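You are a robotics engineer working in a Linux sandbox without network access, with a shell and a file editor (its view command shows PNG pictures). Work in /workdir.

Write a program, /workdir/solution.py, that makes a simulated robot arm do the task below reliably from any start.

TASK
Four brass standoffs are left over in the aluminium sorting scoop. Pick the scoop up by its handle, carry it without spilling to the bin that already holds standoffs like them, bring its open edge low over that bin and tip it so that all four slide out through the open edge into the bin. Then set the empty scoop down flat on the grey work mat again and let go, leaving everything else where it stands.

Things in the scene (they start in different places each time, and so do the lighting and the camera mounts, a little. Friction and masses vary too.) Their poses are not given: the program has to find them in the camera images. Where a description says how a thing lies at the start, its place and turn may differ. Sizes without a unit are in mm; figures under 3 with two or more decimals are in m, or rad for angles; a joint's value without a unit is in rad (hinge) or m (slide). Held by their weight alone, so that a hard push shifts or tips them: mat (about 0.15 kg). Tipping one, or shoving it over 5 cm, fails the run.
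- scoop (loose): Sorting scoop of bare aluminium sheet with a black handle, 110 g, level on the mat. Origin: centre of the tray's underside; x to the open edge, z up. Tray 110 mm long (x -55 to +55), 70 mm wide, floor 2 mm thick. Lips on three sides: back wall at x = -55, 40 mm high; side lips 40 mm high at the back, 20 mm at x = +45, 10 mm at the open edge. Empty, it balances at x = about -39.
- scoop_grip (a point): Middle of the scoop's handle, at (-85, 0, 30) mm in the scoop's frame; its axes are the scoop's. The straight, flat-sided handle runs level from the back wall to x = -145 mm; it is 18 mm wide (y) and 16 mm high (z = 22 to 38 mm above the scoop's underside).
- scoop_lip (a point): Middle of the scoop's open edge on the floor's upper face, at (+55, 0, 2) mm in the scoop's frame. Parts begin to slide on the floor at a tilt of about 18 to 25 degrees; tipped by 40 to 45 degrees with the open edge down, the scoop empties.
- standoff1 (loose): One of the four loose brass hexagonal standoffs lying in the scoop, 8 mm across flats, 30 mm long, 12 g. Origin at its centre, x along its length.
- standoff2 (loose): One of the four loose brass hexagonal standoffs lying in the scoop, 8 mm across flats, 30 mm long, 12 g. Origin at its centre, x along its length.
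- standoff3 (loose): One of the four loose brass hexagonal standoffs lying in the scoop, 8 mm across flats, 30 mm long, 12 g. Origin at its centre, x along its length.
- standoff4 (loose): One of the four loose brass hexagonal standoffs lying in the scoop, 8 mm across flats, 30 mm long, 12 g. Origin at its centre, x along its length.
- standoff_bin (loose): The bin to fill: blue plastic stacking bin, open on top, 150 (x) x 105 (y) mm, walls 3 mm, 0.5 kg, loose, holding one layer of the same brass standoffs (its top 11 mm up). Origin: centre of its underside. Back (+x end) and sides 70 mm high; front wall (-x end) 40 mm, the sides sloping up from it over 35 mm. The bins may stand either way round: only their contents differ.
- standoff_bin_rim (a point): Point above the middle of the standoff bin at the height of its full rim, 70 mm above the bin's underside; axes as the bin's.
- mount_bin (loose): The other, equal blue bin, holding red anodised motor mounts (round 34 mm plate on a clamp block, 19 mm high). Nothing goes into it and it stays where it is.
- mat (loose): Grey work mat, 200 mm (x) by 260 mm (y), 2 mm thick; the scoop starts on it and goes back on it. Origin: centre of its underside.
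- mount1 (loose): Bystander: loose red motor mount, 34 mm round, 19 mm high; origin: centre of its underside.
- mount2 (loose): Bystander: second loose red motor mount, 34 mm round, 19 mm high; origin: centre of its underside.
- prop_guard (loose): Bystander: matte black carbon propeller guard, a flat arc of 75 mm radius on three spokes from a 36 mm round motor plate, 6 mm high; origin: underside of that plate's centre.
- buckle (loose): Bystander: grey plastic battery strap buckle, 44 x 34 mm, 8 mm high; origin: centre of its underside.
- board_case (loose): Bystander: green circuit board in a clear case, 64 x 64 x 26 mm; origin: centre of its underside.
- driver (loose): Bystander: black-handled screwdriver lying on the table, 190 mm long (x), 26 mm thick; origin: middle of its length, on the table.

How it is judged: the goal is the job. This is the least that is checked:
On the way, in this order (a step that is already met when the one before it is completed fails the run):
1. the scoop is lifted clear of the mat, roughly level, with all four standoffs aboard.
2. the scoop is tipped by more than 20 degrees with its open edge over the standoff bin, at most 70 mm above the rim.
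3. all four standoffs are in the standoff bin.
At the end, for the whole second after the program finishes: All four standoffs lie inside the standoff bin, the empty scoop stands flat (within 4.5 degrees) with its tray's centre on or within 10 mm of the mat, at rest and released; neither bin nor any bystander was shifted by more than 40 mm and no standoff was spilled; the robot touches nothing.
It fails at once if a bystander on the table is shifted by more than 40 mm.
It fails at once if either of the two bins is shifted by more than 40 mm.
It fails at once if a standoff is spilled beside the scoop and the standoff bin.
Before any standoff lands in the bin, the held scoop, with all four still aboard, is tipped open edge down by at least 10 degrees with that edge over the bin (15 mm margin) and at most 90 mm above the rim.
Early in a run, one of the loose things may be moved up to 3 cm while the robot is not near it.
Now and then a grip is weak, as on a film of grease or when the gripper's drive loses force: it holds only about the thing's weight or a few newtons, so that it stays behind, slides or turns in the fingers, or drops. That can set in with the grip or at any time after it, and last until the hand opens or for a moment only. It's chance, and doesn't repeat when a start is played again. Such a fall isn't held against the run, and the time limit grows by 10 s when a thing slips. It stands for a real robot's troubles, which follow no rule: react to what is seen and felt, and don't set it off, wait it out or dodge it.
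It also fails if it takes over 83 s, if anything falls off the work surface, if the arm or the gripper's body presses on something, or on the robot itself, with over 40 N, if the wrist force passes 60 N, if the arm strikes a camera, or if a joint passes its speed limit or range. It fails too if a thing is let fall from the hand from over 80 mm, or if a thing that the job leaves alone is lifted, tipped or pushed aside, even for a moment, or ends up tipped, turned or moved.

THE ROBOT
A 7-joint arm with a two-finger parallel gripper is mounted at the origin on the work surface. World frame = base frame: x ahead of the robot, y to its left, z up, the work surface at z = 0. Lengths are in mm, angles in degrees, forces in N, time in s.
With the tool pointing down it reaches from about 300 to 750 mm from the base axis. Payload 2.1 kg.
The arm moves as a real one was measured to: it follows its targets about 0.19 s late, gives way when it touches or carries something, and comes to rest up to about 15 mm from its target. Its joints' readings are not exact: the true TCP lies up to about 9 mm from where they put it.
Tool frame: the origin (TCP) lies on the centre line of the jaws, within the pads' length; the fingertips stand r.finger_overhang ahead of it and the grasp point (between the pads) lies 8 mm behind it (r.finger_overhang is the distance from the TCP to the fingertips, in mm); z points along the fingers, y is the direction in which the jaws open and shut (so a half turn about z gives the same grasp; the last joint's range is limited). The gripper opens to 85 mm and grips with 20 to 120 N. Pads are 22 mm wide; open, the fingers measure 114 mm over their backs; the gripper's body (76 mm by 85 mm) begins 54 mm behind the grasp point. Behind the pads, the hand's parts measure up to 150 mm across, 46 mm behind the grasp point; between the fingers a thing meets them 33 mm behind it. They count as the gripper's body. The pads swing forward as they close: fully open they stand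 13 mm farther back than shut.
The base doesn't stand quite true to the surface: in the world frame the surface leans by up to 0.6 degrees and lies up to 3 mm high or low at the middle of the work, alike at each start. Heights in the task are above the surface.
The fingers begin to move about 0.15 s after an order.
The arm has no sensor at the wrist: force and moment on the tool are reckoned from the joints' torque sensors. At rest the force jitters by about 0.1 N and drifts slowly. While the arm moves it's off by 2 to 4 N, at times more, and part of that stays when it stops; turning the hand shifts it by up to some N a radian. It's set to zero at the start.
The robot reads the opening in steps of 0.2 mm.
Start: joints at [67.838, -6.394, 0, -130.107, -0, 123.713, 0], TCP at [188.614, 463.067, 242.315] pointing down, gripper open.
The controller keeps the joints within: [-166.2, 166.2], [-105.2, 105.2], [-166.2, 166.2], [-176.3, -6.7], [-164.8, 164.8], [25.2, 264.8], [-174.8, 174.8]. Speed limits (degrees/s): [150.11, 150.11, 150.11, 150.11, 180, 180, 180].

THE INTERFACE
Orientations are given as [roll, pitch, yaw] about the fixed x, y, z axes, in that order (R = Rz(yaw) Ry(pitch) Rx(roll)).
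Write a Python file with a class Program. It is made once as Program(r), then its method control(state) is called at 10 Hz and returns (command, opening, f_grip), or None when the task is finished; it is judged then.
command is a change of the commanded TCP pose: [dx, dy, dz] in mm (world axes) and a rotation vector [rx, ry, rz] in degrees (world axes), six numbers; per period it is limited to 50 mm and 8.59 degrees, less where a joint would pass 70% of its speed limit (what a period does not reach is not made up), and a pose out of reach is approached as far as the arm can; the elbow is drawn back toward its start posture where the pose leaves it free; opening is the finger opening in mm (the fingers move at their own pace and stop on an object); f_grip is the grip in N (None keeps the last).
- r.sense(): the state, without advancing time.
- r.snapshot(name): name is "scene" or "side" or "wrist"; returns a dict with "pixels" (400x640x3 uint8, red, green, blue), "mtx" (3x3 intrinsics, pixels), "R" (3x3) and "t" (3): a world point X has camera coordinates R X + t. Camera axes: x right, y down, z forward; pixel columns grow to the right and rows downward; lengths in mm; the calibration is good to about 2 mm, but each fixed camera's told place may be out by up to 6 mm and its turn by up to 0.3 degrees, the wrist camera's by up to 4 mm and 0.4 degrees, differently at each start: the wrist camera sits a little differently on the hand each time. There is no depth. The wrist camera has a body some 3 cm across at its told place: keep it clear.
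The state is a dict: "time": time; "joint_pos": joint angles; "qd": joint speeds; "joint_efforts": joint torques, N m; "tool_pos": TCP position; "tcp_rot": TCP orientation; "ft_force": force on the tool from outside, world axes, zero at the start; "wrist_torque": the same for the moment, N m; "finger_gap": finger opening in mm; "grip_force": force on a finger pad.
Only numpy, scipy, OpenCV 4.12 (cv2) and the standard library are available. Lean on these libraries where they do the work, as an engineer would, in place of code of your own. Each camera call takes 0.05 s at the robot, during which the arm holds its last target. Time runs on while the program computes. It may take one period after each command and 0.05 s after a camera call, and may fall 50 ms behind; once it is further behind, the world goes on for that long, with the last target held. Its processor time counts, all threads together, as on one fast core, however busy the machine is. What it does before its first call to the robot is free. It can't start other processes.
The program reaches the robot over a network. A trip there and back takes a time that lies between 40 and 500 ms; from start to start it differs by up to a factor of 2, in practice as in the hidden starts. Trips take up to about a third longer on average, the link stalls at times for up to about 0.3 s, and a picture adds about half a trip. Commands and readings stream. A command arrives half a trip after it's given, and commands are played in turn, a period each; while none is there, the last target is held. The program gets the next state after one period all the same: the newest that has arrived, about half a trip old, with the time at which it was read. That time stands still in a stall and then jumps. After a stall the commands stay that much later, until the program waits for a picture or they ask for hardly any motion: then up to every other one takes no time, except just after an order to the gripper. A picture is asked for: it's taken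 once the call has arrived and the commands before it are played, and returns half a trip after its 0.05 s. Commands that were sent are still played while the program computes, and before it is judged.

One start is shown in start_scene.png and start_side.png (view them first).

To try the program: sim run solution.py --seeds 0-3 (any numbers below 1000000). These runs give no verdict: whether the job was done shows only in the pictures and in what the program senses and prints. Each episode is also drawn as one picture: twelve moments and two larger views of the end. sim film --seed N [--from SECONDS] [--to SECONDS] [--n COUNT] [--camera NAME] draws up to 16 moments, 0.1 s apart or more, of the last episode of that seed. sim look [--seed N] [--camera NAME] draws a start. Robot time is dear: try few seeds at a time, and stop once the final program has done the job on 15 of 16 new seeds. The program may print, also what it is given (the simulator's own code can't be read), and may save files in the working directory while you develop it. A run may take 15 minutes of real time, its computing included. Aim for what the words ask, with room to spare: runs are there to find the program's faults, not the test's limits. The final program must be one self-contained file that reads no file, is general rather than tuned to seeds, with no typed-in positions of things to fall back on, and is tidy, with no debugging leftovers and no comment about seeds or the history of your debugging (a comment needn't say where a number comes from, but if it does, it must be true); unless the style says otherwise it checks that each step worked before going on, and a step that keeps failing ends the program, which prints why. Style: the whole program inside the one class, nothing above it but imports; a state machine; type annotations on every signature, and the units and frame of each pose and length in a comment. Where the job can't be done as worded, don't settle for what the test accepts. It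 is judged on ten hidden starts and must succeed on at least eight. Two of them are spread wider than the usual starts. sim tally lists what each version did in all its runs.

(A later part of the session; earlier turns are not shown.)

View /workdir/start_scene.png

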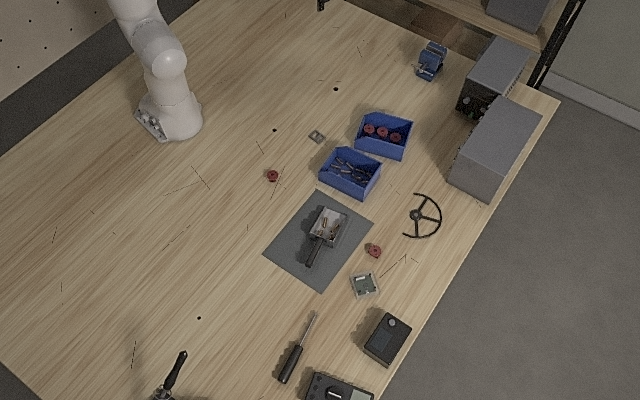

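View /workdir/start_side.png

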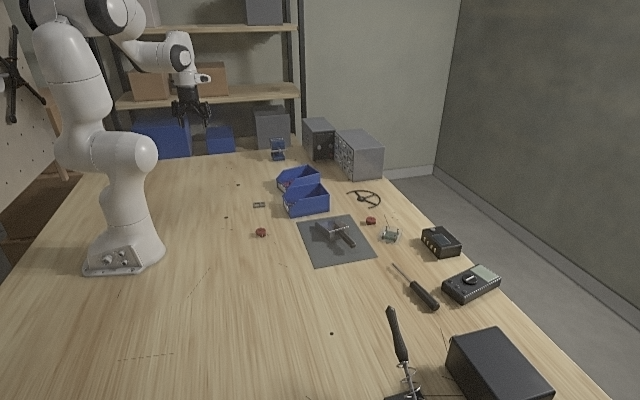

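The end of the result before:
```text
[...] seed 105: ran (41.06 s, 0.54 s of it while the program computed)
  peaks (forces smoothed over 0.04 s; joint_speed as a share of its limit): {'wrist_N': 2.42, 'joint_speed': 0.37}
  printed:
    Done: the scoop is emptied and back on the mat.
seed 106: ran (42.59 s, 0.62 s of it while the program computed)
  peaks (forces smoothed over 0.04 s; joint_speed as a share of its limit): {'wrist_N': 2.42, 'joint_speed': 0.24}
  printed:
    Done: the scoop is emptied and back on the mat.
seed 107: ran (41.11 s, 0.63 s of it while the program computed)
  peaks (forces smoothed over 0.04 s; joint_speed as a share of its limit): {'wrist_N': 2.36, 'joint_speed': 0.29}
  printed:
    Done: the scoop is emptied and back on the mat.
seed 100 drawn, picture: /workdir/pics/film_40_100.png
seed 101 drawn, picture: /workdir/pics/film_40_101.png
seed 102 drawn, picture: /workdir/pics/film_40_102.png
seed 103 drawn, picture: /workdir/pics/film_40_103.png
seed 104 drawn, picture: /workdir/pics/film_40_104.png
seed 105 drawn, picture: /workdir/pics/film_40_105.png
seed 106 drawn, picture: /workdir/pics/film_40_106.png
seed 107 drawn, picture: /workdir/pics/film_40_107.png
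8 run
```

```bash
cd /workdir; sim run solution.py --seeds 108-115
```

View /workdir/pics/film_40_101.png

```text
seed 108: ran (44.15 s, 0.62 s of it while the program computed)
  peaks (forces smoothed over 0.04 s; joint_speed as a share of its limit): {'wrist_N': 2.1, 'joint_speed': 0.27}
  printed:
    Done: the scoop is emptied and back on the mat.
seed 109: ran (44.52 s, 0.67 s of it while the program computed)
  peaks (forces smoothed over 0.04 s; joint_speed as a share of its limit): {'wrist_N': 2.33, 'joint_speed': 0.29}
  printed:
    23.9 s, carry: the scoop slipped on its way to the bin
    Done: the scoop is emptied and back on the mat.
seed 110: ran (52.33 s, 0.47 s of it while the program computed)
  peaks (forces smoothed over 0.04 s; joint_speed as a share of its limit): {'wrist_N': 2.42, 'joint_speed': 0.28}
  printed:
    15.6 s, lift: the grip has gone weak
    Done: the scoop is emptied and back on the mat.
seed 111: ran (40.53 s, 0.68 s of it while the program computed)
  peaks (forces smoothed over 0.04 s; joint_speed as a share of its limit): {'wrist_N': 2.31, 'joint_speed': 0.24}
  printed:
    Done: the scoop is emptied and back on the mat.
seed 112: ran (39.55 s, 0.53 s of it while the program computed)
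  peaks (forces smoothed over 0.04 s; joint_speed as a share of its limit): {'wrist_N': 2.44, 'joint_speed': 0.49}
  printed:
    Done: the scoop is emptied and back on the mat.
seed 113: ran (39.54 s, 0.62 s of it while the program computed)
  peaks (forces smoothed over 0.04 s; joint_speed as a share of its limit): {'wrist_N': 2.96, 'joint_speed': 0.41}
  printed:
    Done: the scoop is emptied and back on the mat.
seed 114: ran (57.27 s, 0.38 s of it while the program computed)
  peaks (forces smoothed over 0.04 s; joint_speed as a share of its limit): {'wrist_N': 2.54, 'joint_speed': 0.3}
  printed:
    16.1 s, lift: the scoop slipped as it was lifted
    Done: the scoop is emptied and back on the mat.
seed 115: ran (43.23 s, 0.51 s of it while the program computed)
  peaks (forces smoothed over 0.04 s; joint_speed as a share of its limit): {'wrist_N': 2.24, 'joint_speed': 0.29}
  printed:
    Done: the scoop is emptied and back on the mat.
seed 108 drawn, picture: /workdir/pics/film_48_108.png
seed 109 drawn, picture: /workdir/pics/film_48_109.png
seed 110 drawn, picture: /workdir/pics/film_48_110.png
seed 111 drawn, picture: /workdir/pics/film_48_111.png
seed 112 drawn, picture: /workdir/pics/film_48_112.png
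seed 113 drawn, picture: /workdir/pics/film_48_113.png
seed 114 drawn, picture: /workdir/pics/film_48_114.png
seed 115 drawn, picture: /workdir/pics/film_48_115.png
8 run
```

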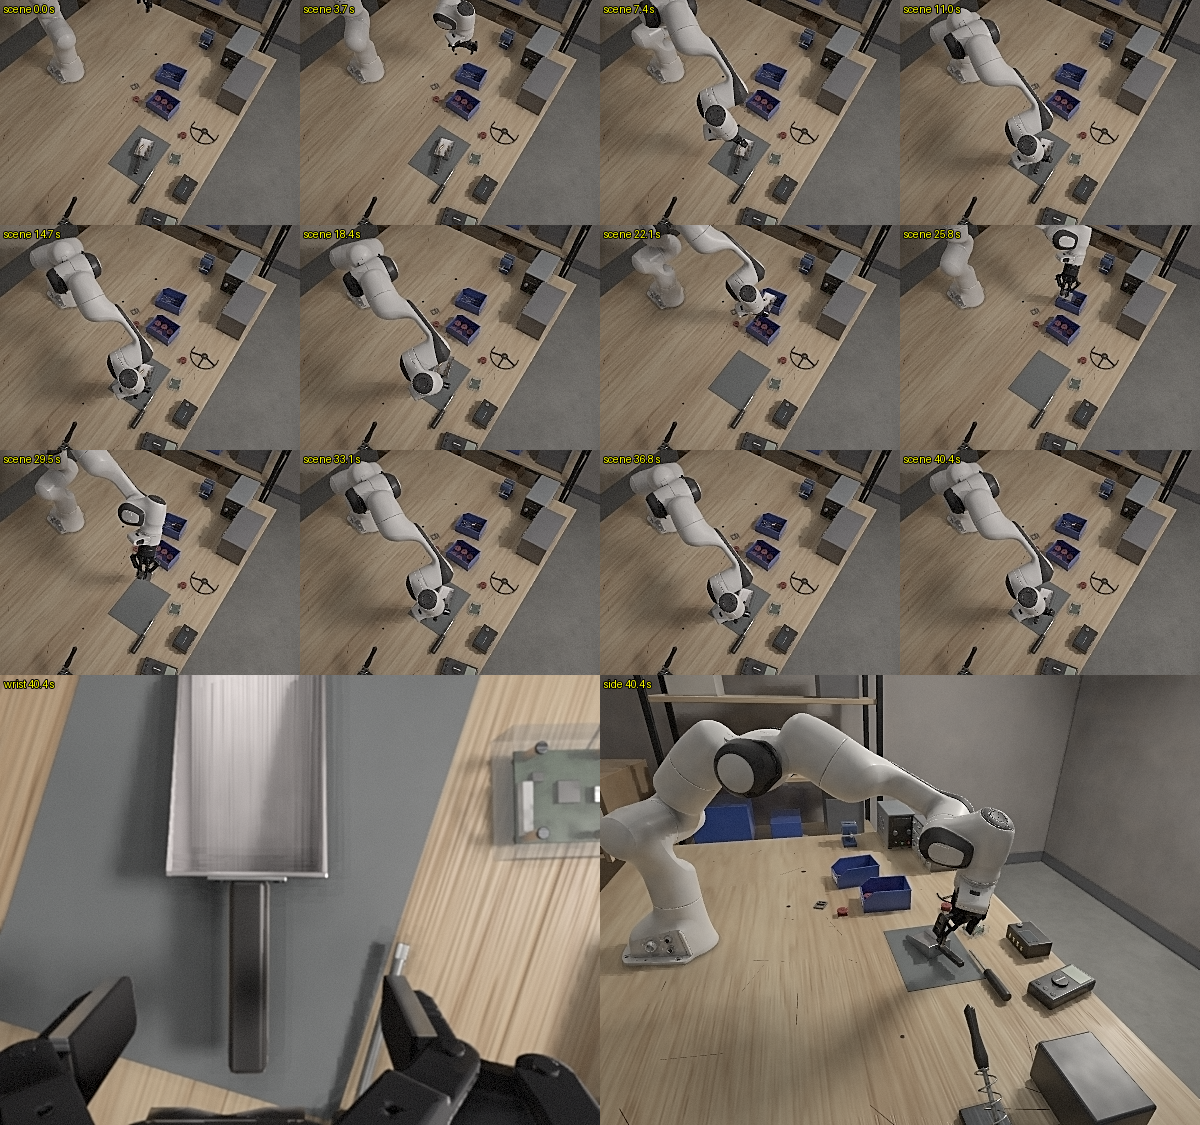

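```bash
cd /workdir; sim film --seed 109 --from 18 --to 30 --n 16 --camera wrist; sim film --seed 114 --from 14.5 --to 20 --n 8 --camera wrist
```

```bash
cd /workdir; python3 - <<'E'
import cv2,glob,numpy as np
o=[]
for s in range(100,116):
    im=cv2.imread(glob.glob(f'pics/film_*_{s}.png')[0])
    a=im[20:225,80:250]; b=im[470:675,980:1150]; w=cv2.resize(im[675:,:600],(273,205))
    t=np.hstack([a,b,w]); cv2.putText(t,str(s),(3,18),0,.6,(0,255,255),2); o.append(t)
o+=[0*o[0]]*2
cv2.imwrite('m.png',np.vstack([np.hstack(o[i:i+3]) for i in range(0,18,3)]))
E
```

View /workdir/m.png

```text
picture: /workdir/pics/part_5_109.png
picture: /workdir/pics/part_6_114.png
```

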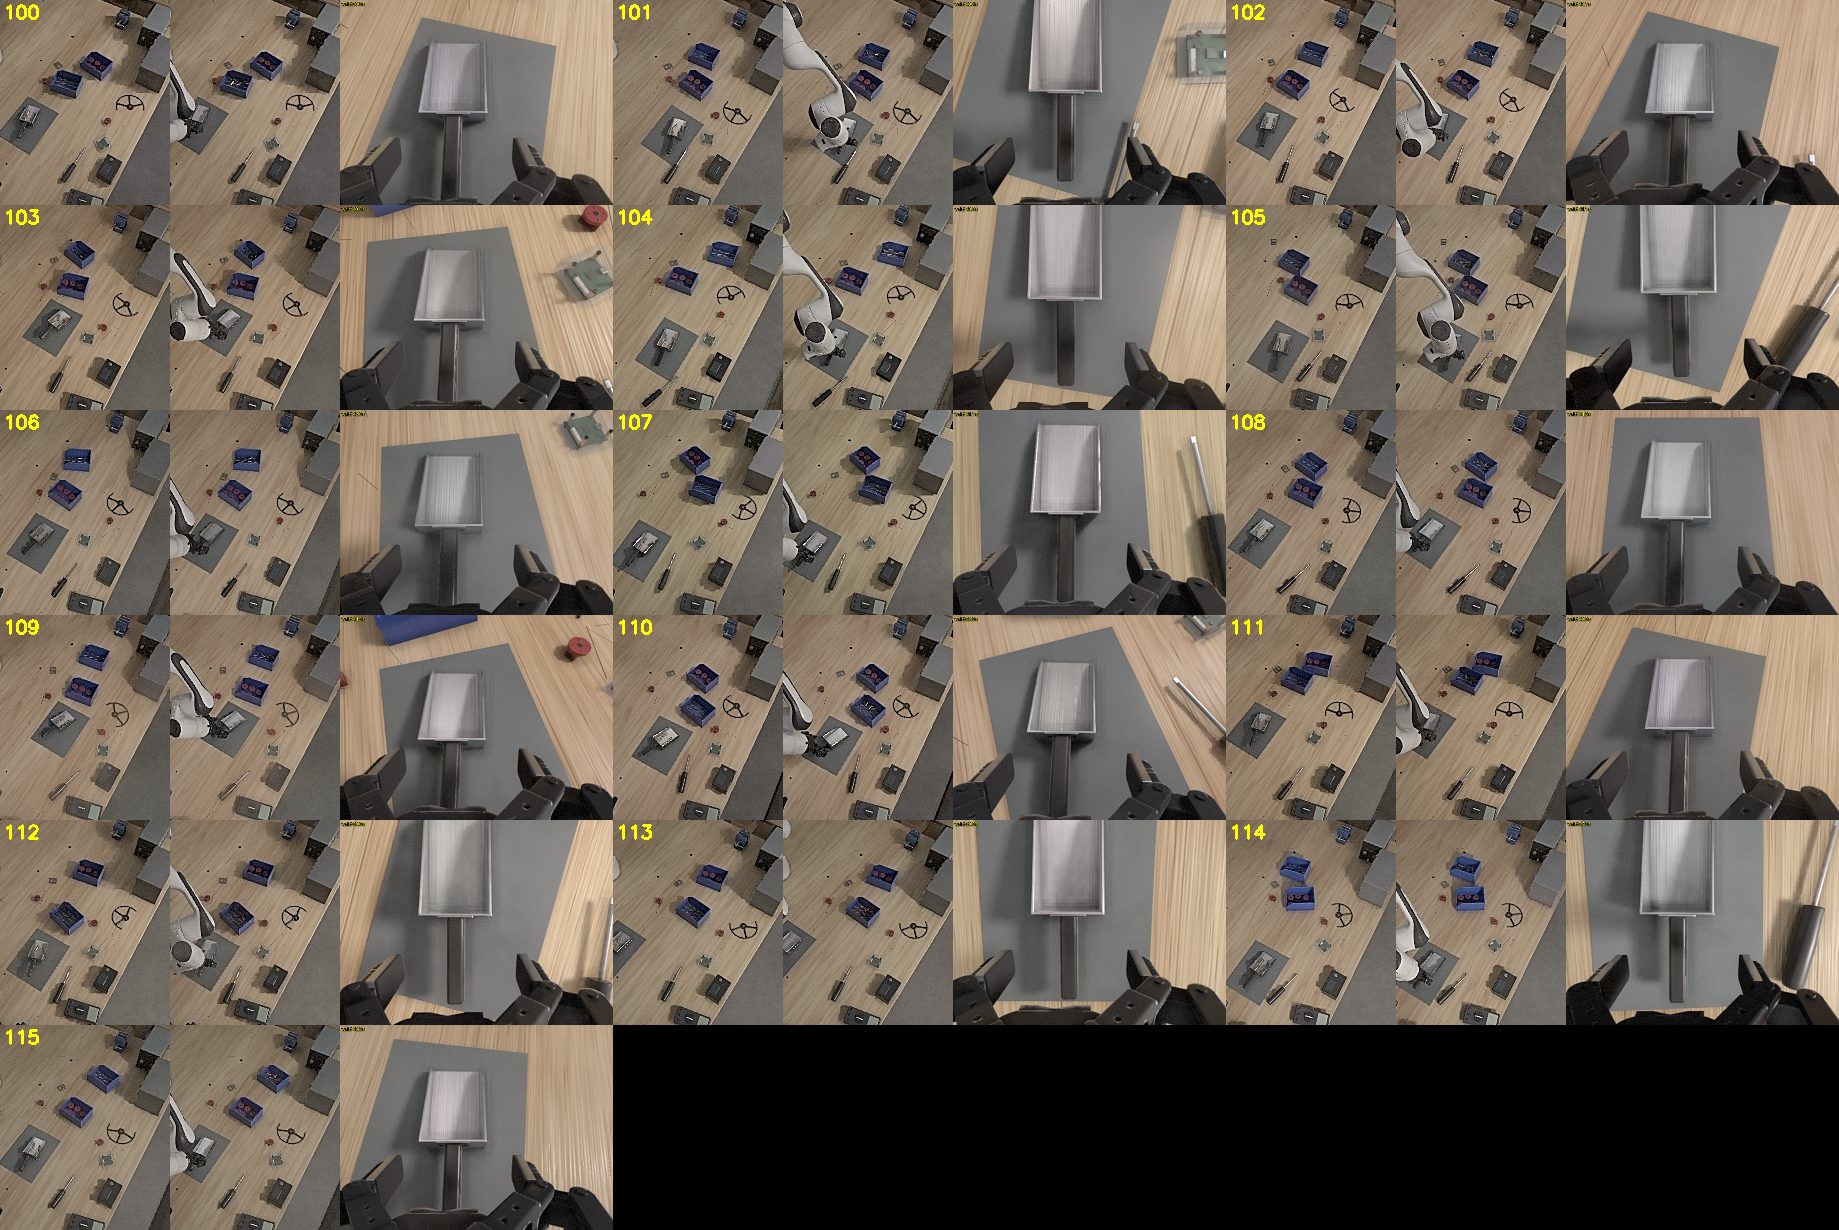

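View /workdir/pics/part_5_109.png

View /workdir/pics/part_6_114.png

```bash
cd /workdir; python3 - <<'E'
import subprocess,cv2,numpy as np
from concurrent.futures import ThreadPoolExecutor
T=dict(zip(range(100,116),[38.33,40.44,43.1,40.49,43.51,41.06,42.59,41.11,44.15,44.52,52.33,40.53,39.55,39.54,57.27,43.23]))
rows=[]
for s,t in T.items():
    o=subprocess.run(f'sim film --seed {s} --from {t-19:.1f} --to {t-12:.1f} --n 8 --camera wrist',shell=True,capture_output=True,text=True).stdout
    im=cv2.imread(o.split()[-1]); r=np.hstack([im[y:y+170,x+30:x+260] for y in (0,225) for x in (0,300,600,900)])
    cv2.putText(r,str(s),(3,18),0,.6,(0,255,255),2); rows.append(r)
cv2.imwrite('m.png',np.vstack(rows[:8])); cv2.imwrite('m2.png',np.vstack(rows[8:]))
E
```

View /workdir/m.png

View /workdir/m2.png

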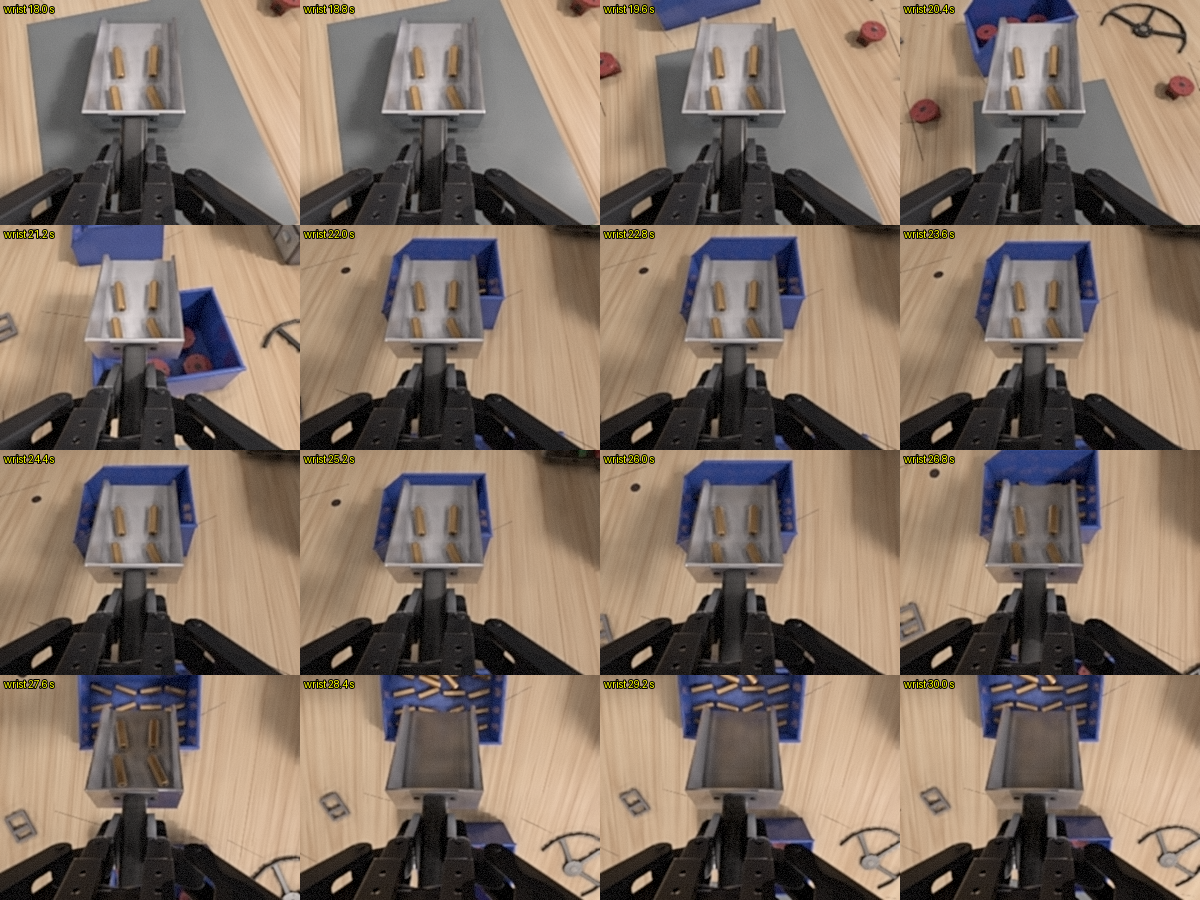

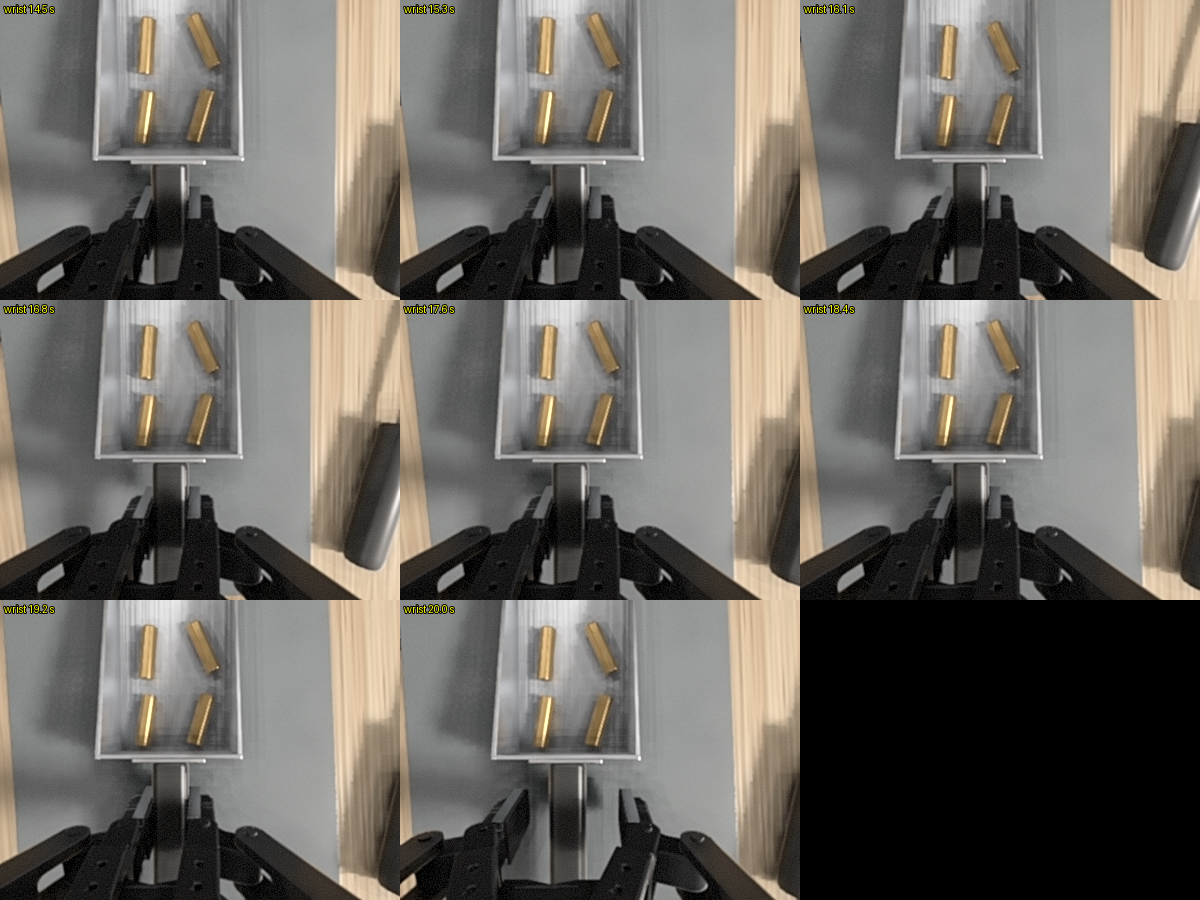

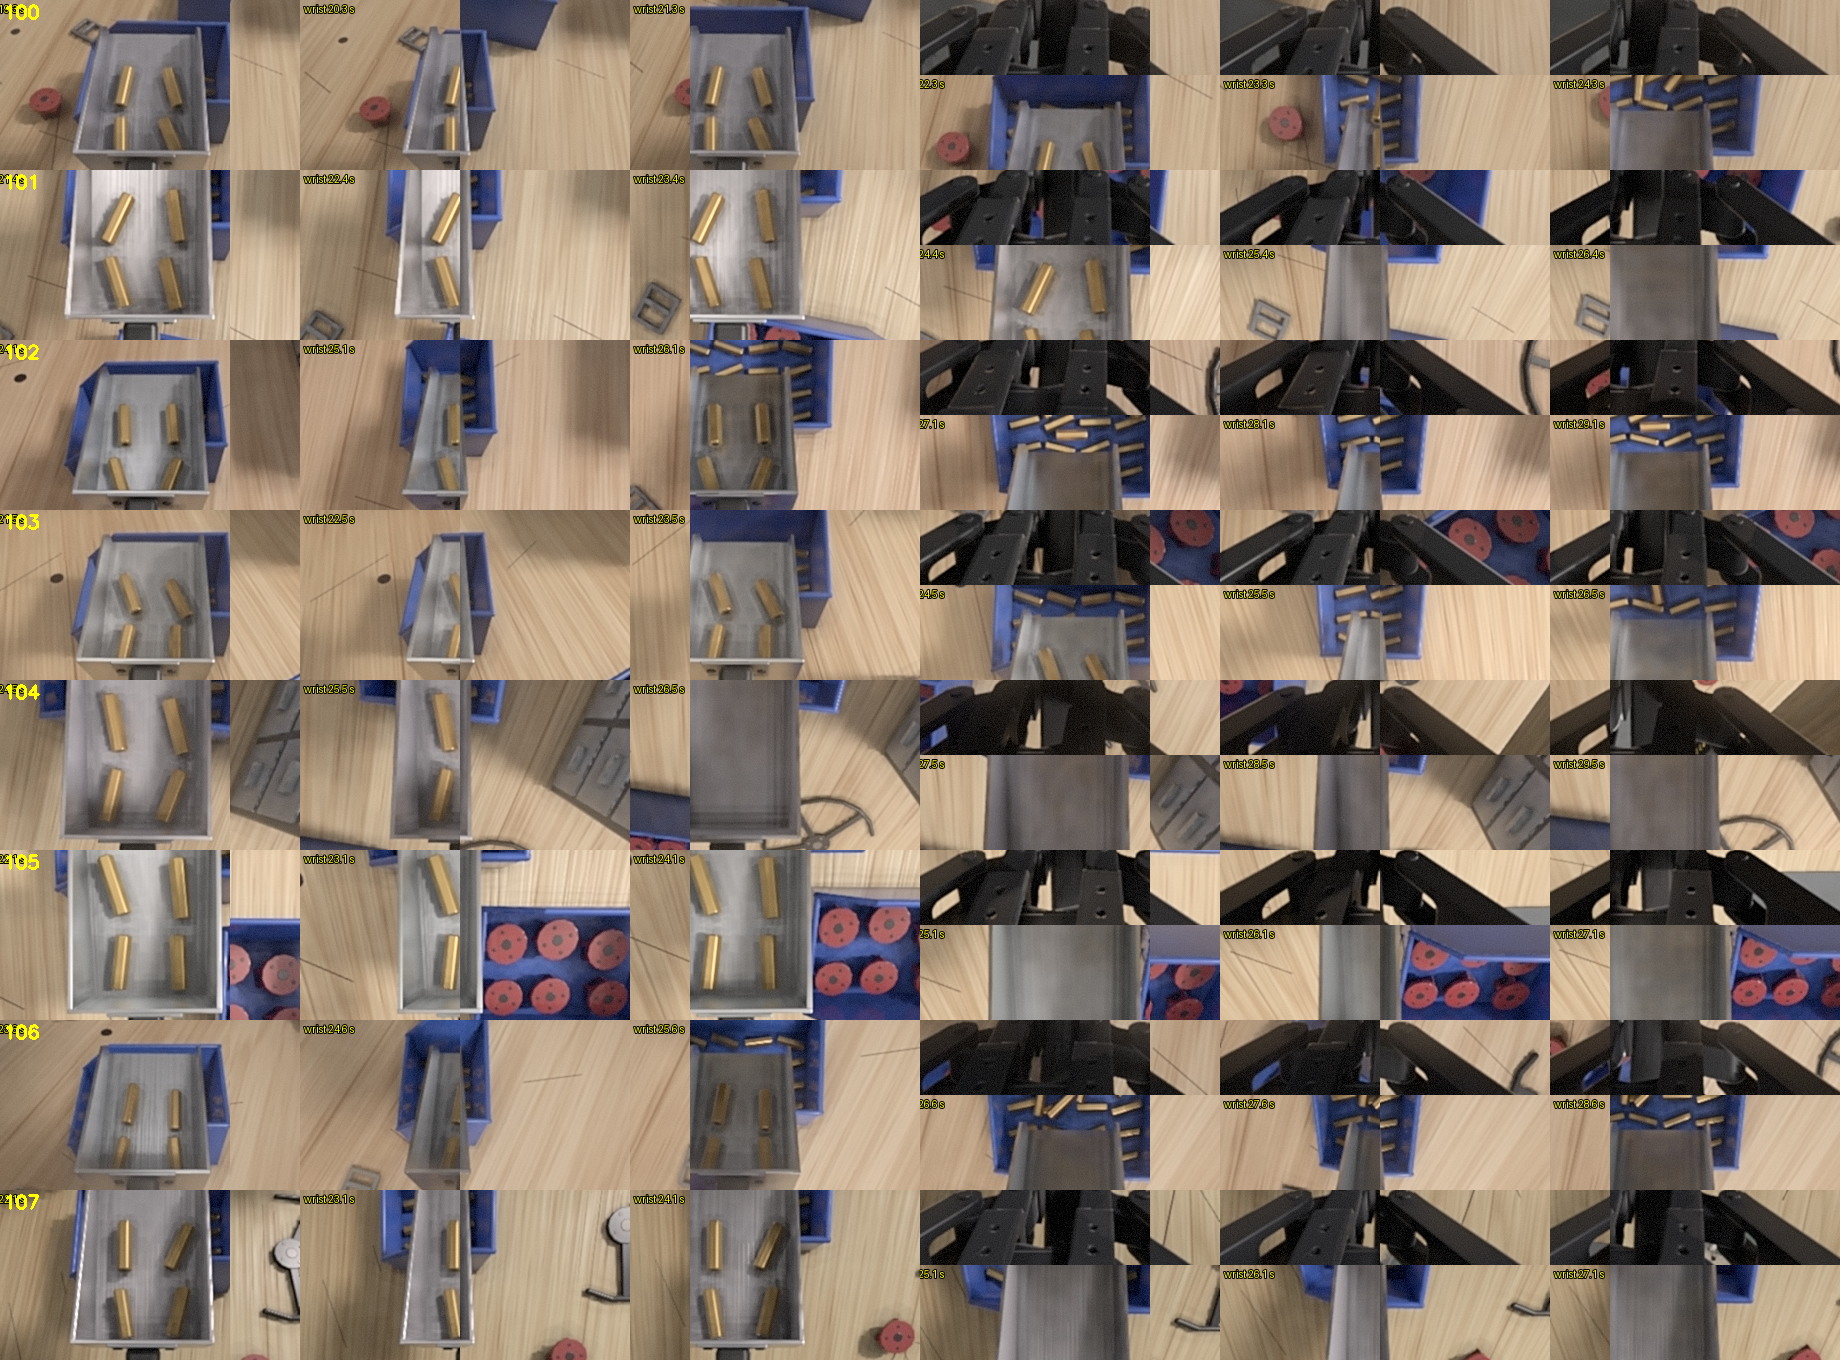

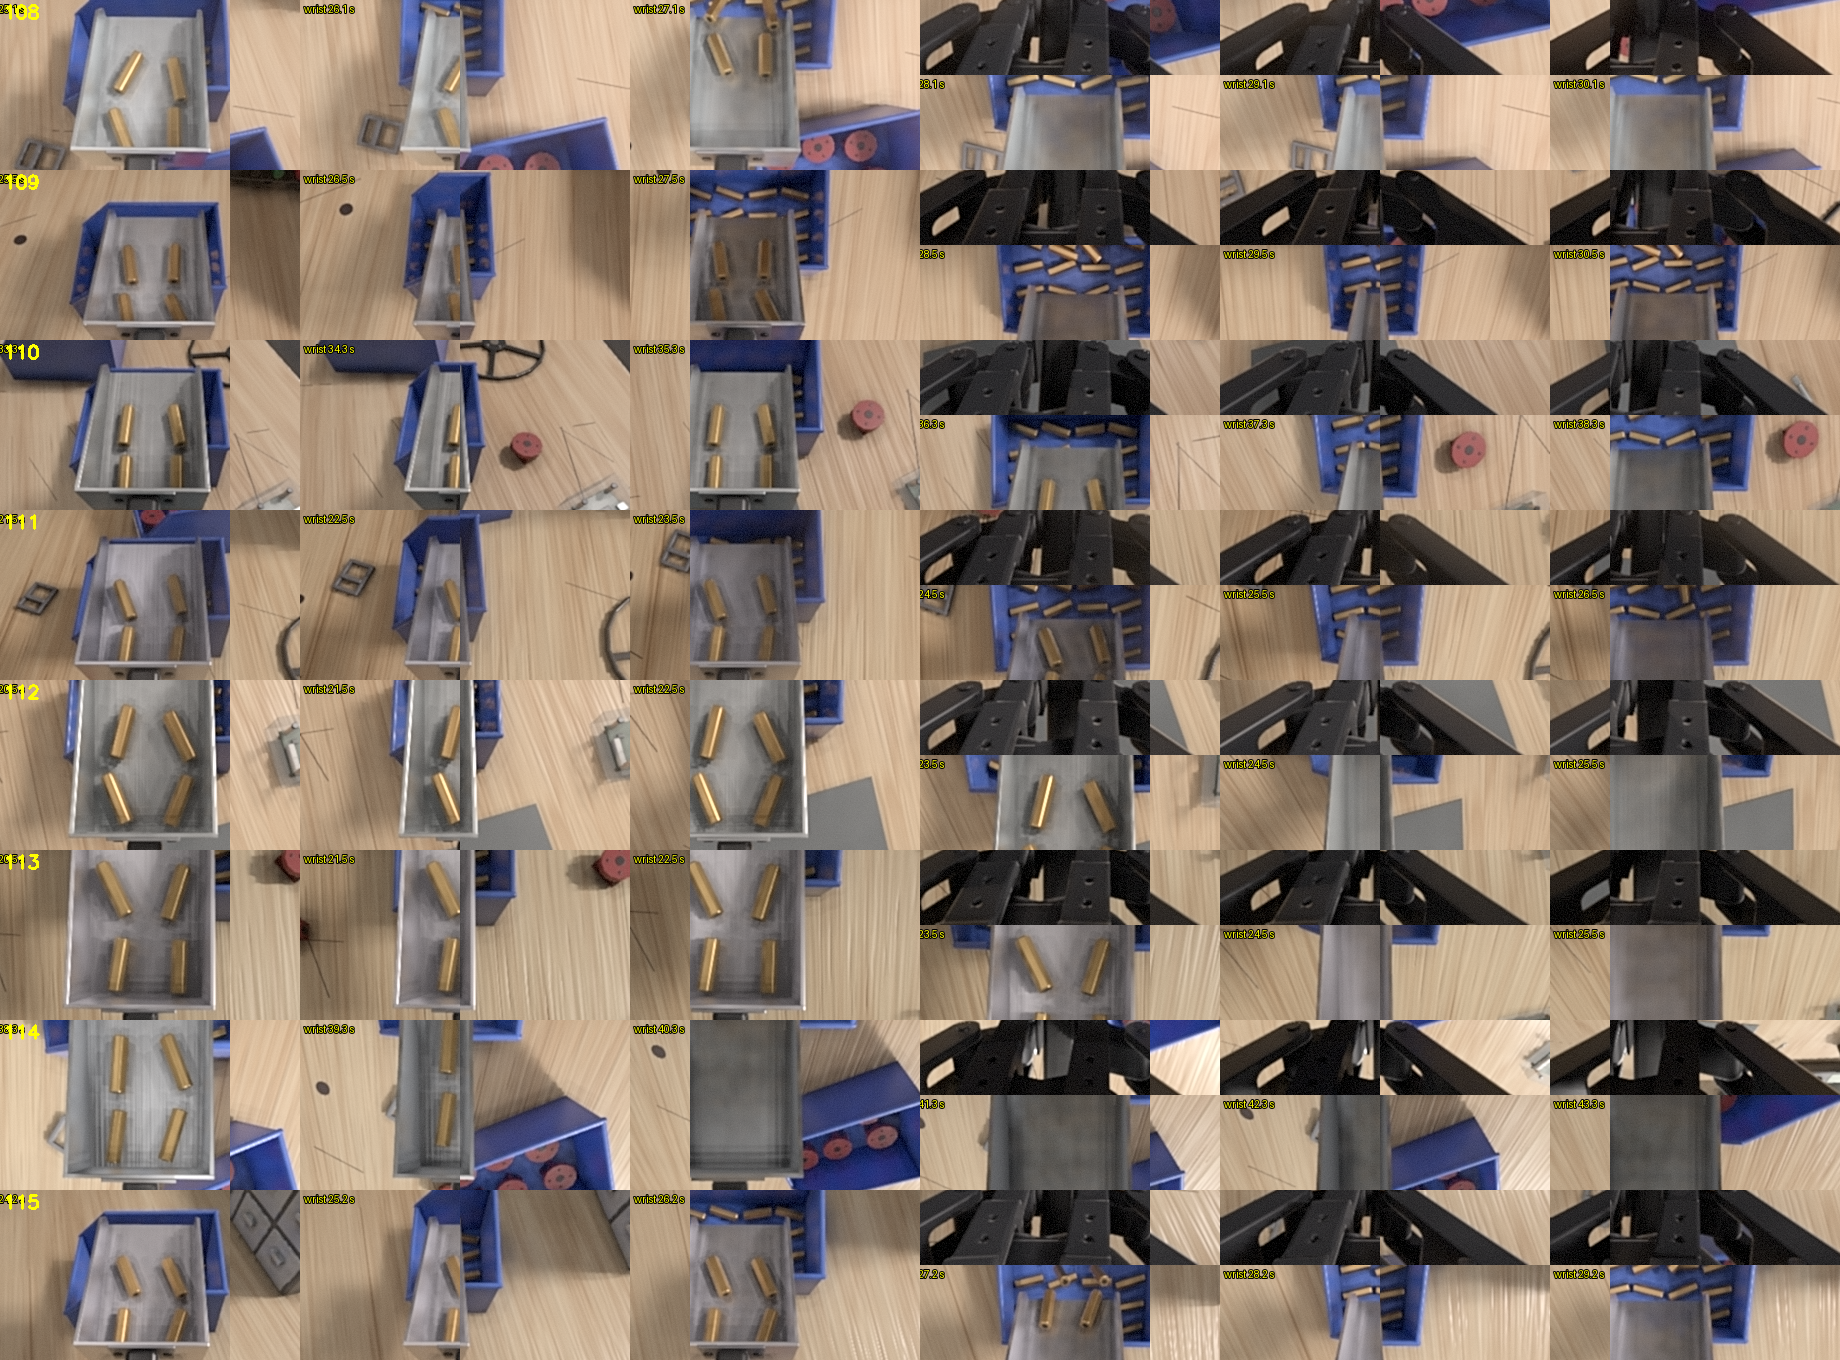

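```bash
cd /workdir; python3 - <<'E'
import subprocess,cv2,numpy as np
T=dict(zip(range(100,116),[38.33,40.44,43.1,40.49,43.51,41.06,42.59,41.11,44.15,44.52,52.33,40.53,39.55,39.54,57.27,43.23]))
o=[]
for s,t in T.items():
    p=subprocess.run(f'sim film --seed {s} --from {t-0.3:.1f} --to {t-0.1:.1f} --n 1 --camera scene',shell=True,capture_output=True,text=True).stdout
    im=cv2.imread(p.split()[-1]); h,w=im.shape[:2]
    if s==100: print(im.shape); cv2.imwrite('m2.png',im)
    o.append(im)
import pickle; pickle.dump(o,open('ends.pkl','wb'))
E
sim tally | tail -8; md5sum solution.py
```

View /workdir/m2.png

```text
(450, 1200, 3)
version 9, inj_d.py: 1 runs, on seeds 9; peak wrist force 2 N, highest fall 70 mm, largest shift of a thing to be left alone 0 mm
version 10, inj_a.py: 1 runs, on seeds 1; peak wrist force 2 N, highest fall 37 mm, largest shift of a thing to be left alone 0 mm
version 11, inj_c.py: 1 runs, on seeds 7; peak wrist force 2 N, highest fall 77 mm, largest shift of a thing to be left alone 0 mm
version 12, inj_b.py: 2 runs, on seeds 0-1; peak wrist force 12 N, highest fall 51 mm, largest shift of a thing to be left alone 128 mm
version 13, inj_c.py: 1 runs, on seeds 4; peak wrist force 2 N, highest fall 47 mm, largest shift of a thing to be left alone 1 mm
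version 14, dev.py: 4 runs, on seeds 11,16,21,28; peak wrist force 3 N, highest fall 51 mm, largest shift of a thing to be left alone 0 mm
version 15, inj_a.py: 1 runs, on seeds 1; peak wrist force 2 N, highest fall 38 mm, largest shift of a thing to be left alone 0 mm
version 16, solution.py as it stands: 16 runs, on seeds 100-115; peak wrist force 3 N, highest fall 58 mm, largest shift of a thing to be left alone 0 mm
c1a316aca0bd5207e49d7ddcc3cc5e39  solution.py
```

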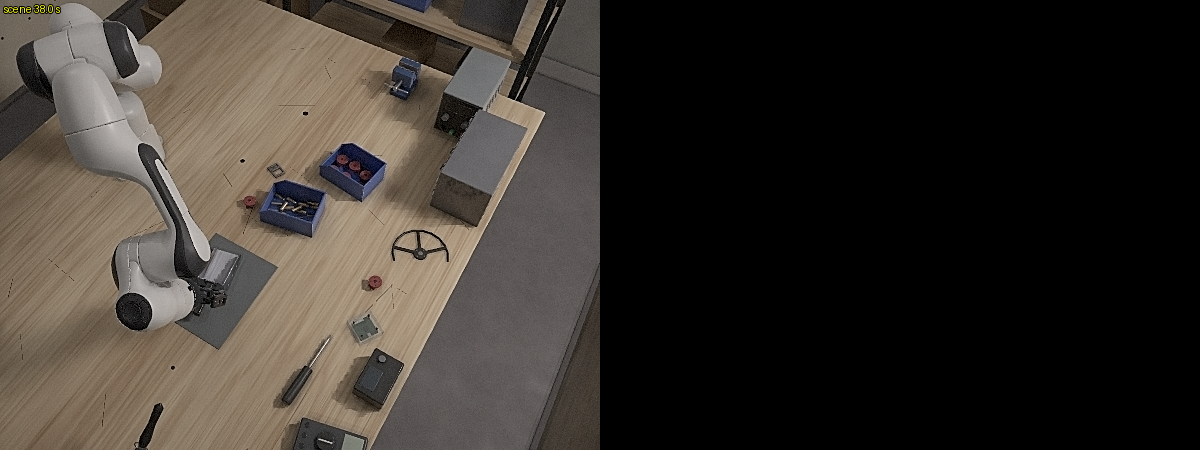

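```bash
cd /workdir; python3 - <<'E'
import pickle,cv2,numpy as np
o=[cv2.resize(i[85:285,215:435],None,fx=2.1,fy=2.1,interpolation=cv2.INTER_CUBIC) for i in pickle.load(open('ends.pkl','rb'))]
for k,i in enumerate(o): cv2.putText(i,str(100+k),(3,20),0,.7,(0,255,255),2)
cv2.imwrite('m.png',np.vstack([np.hstack(o[i:i+4]) for i in range(0,16,4)]))
E
sim tally | head -9
```

View /workdir/m.png

```text
versions 1-4: 10 runs
version 5, dev.py: 8 runs, on seeds 3-10; peak wrist force 2 N, highest fall 51 mm, largest shift of a thing to be left alone 0 mm
version 6, inj_a.py: 1 runs, on seeds 5; peak wrist force 2 N, highest fall 52 mm, largest shift of a thing to be left alone 0 mm
version 7, inj_b.py: 1 runs, on seeds 6; peak wrist force 95 N, highest fall 18 mm, largest shift of a thing to be left alone 58 mm
version 8, inj_b.py: 1 runs, on seeds 6; peak wrist force 3 N, highest fall 50 mm, largest shift of a thing to be left alone 0 mm
version 9, inj_d.py: 1 runs, on seeds 9; peak wrist force 2 N, highest fall 70 mm, largest shift of a thing to be left alone 0 mm
version 10, inj_a.py: 1 runs, on seeds 1; peak wrist force 2 N, highest fall 37 mm, largest shift of a thing to be left alone 0 mm
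version 11, inj_c.py: 1 runs, on seeds 7; peak wrist force 2 N, highest fall 77 mm, largest shift of a thing to be left alone 0 mm
version 12, inj_b.py: 2 runs, on seeds 0-1; peak wrist force 12 N, highest fall 51 mm, largest shift of a thing to be left alone 128 mm
```

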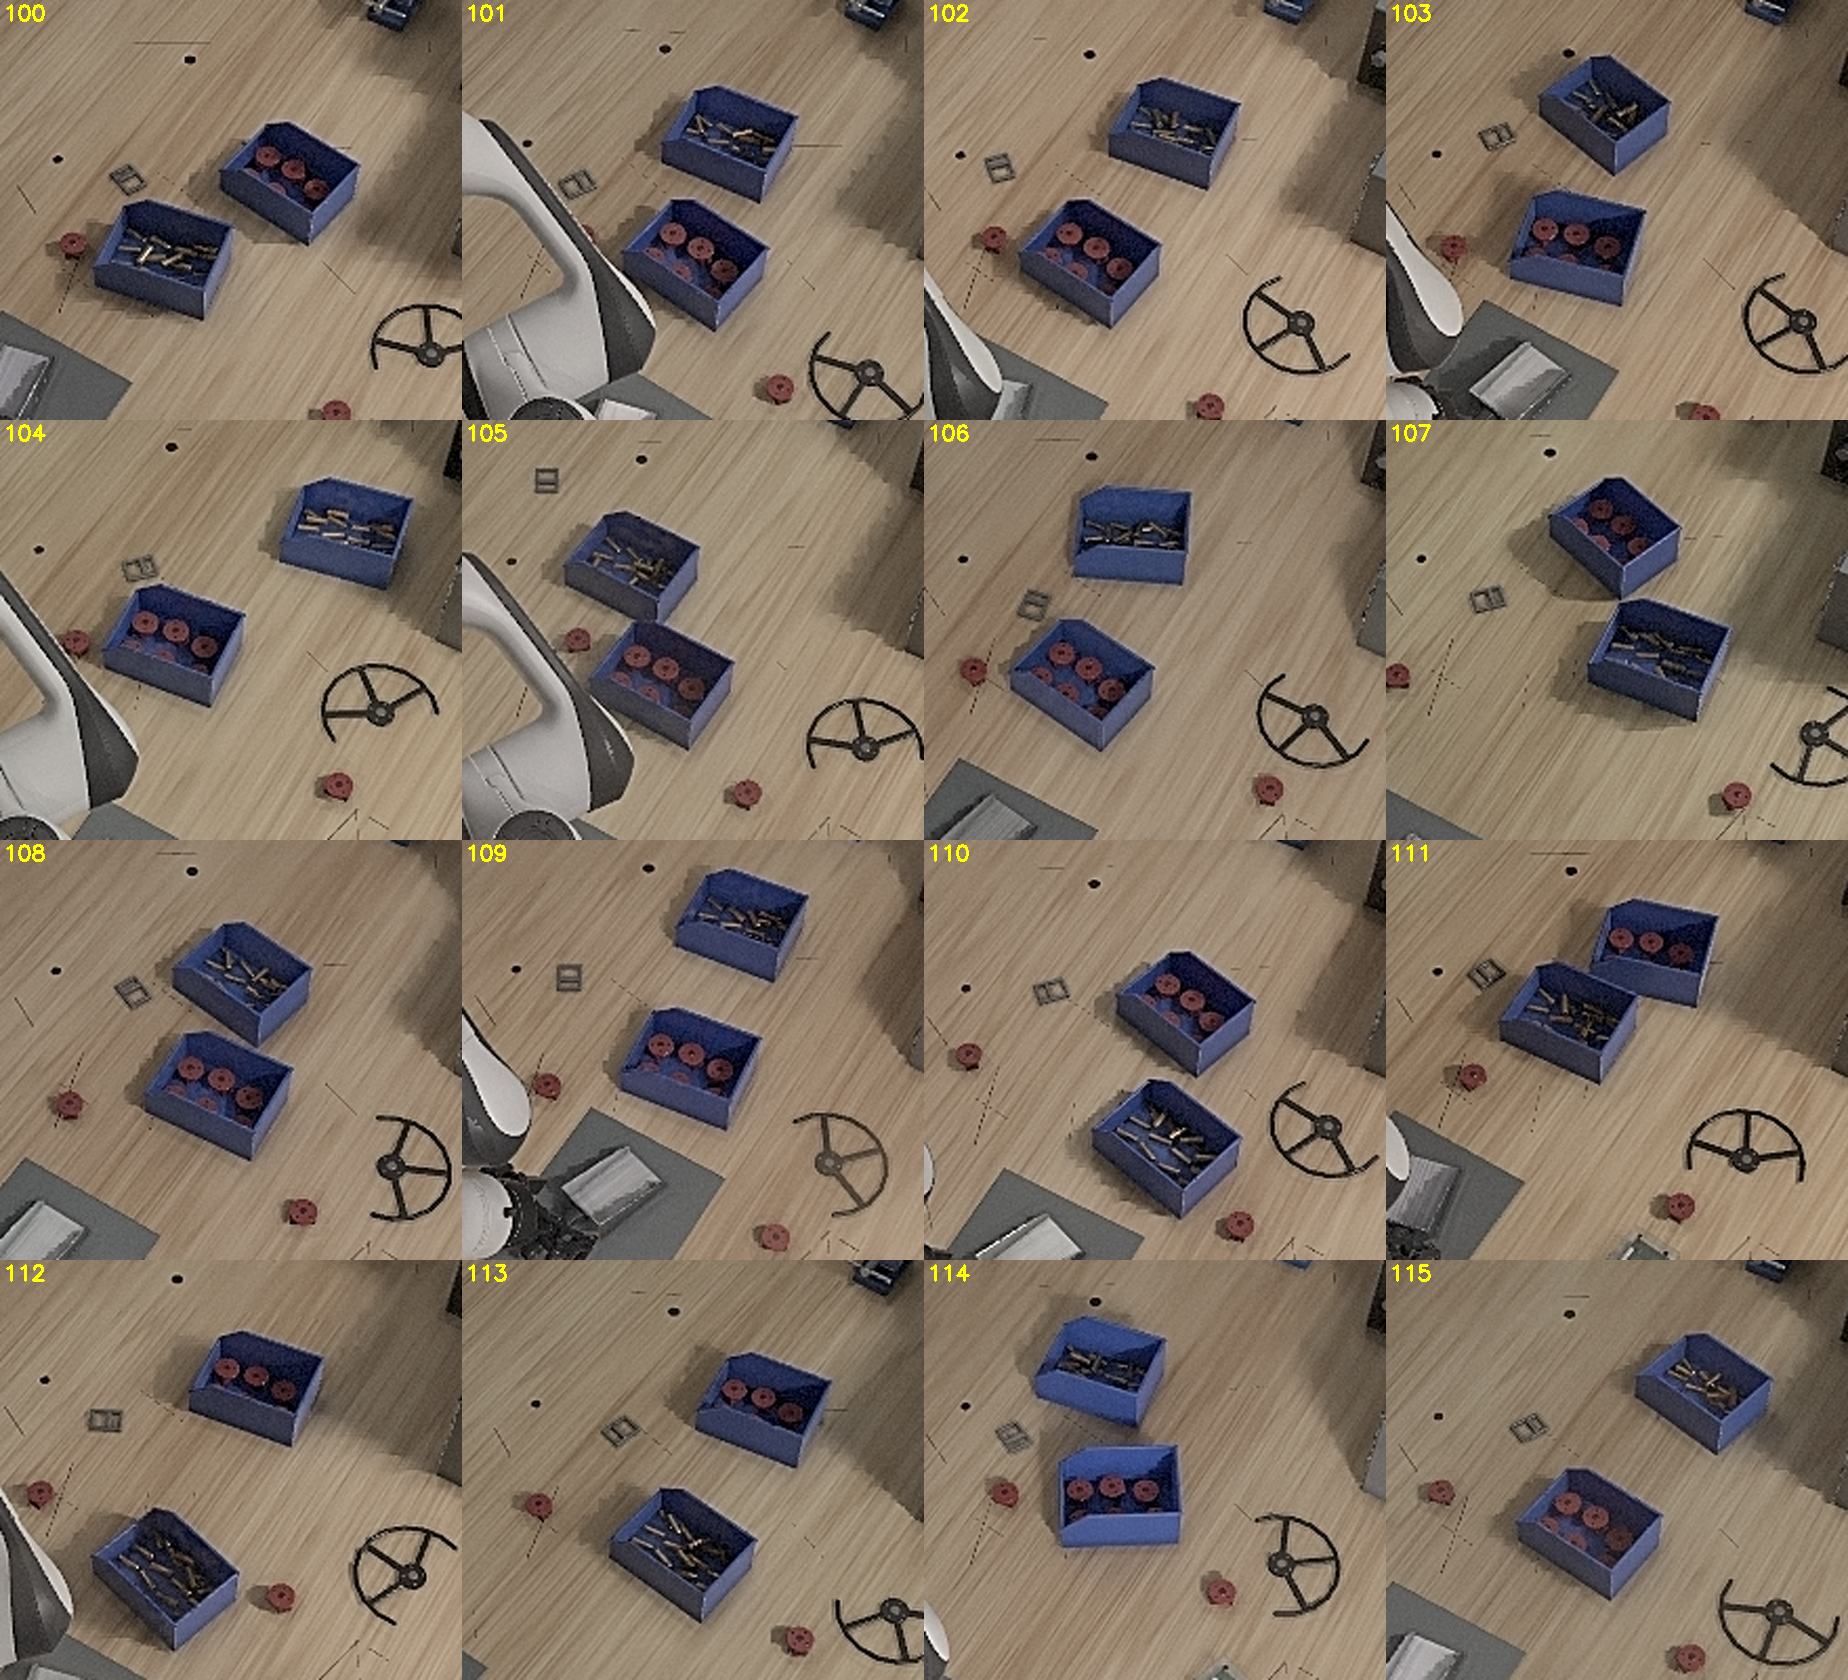

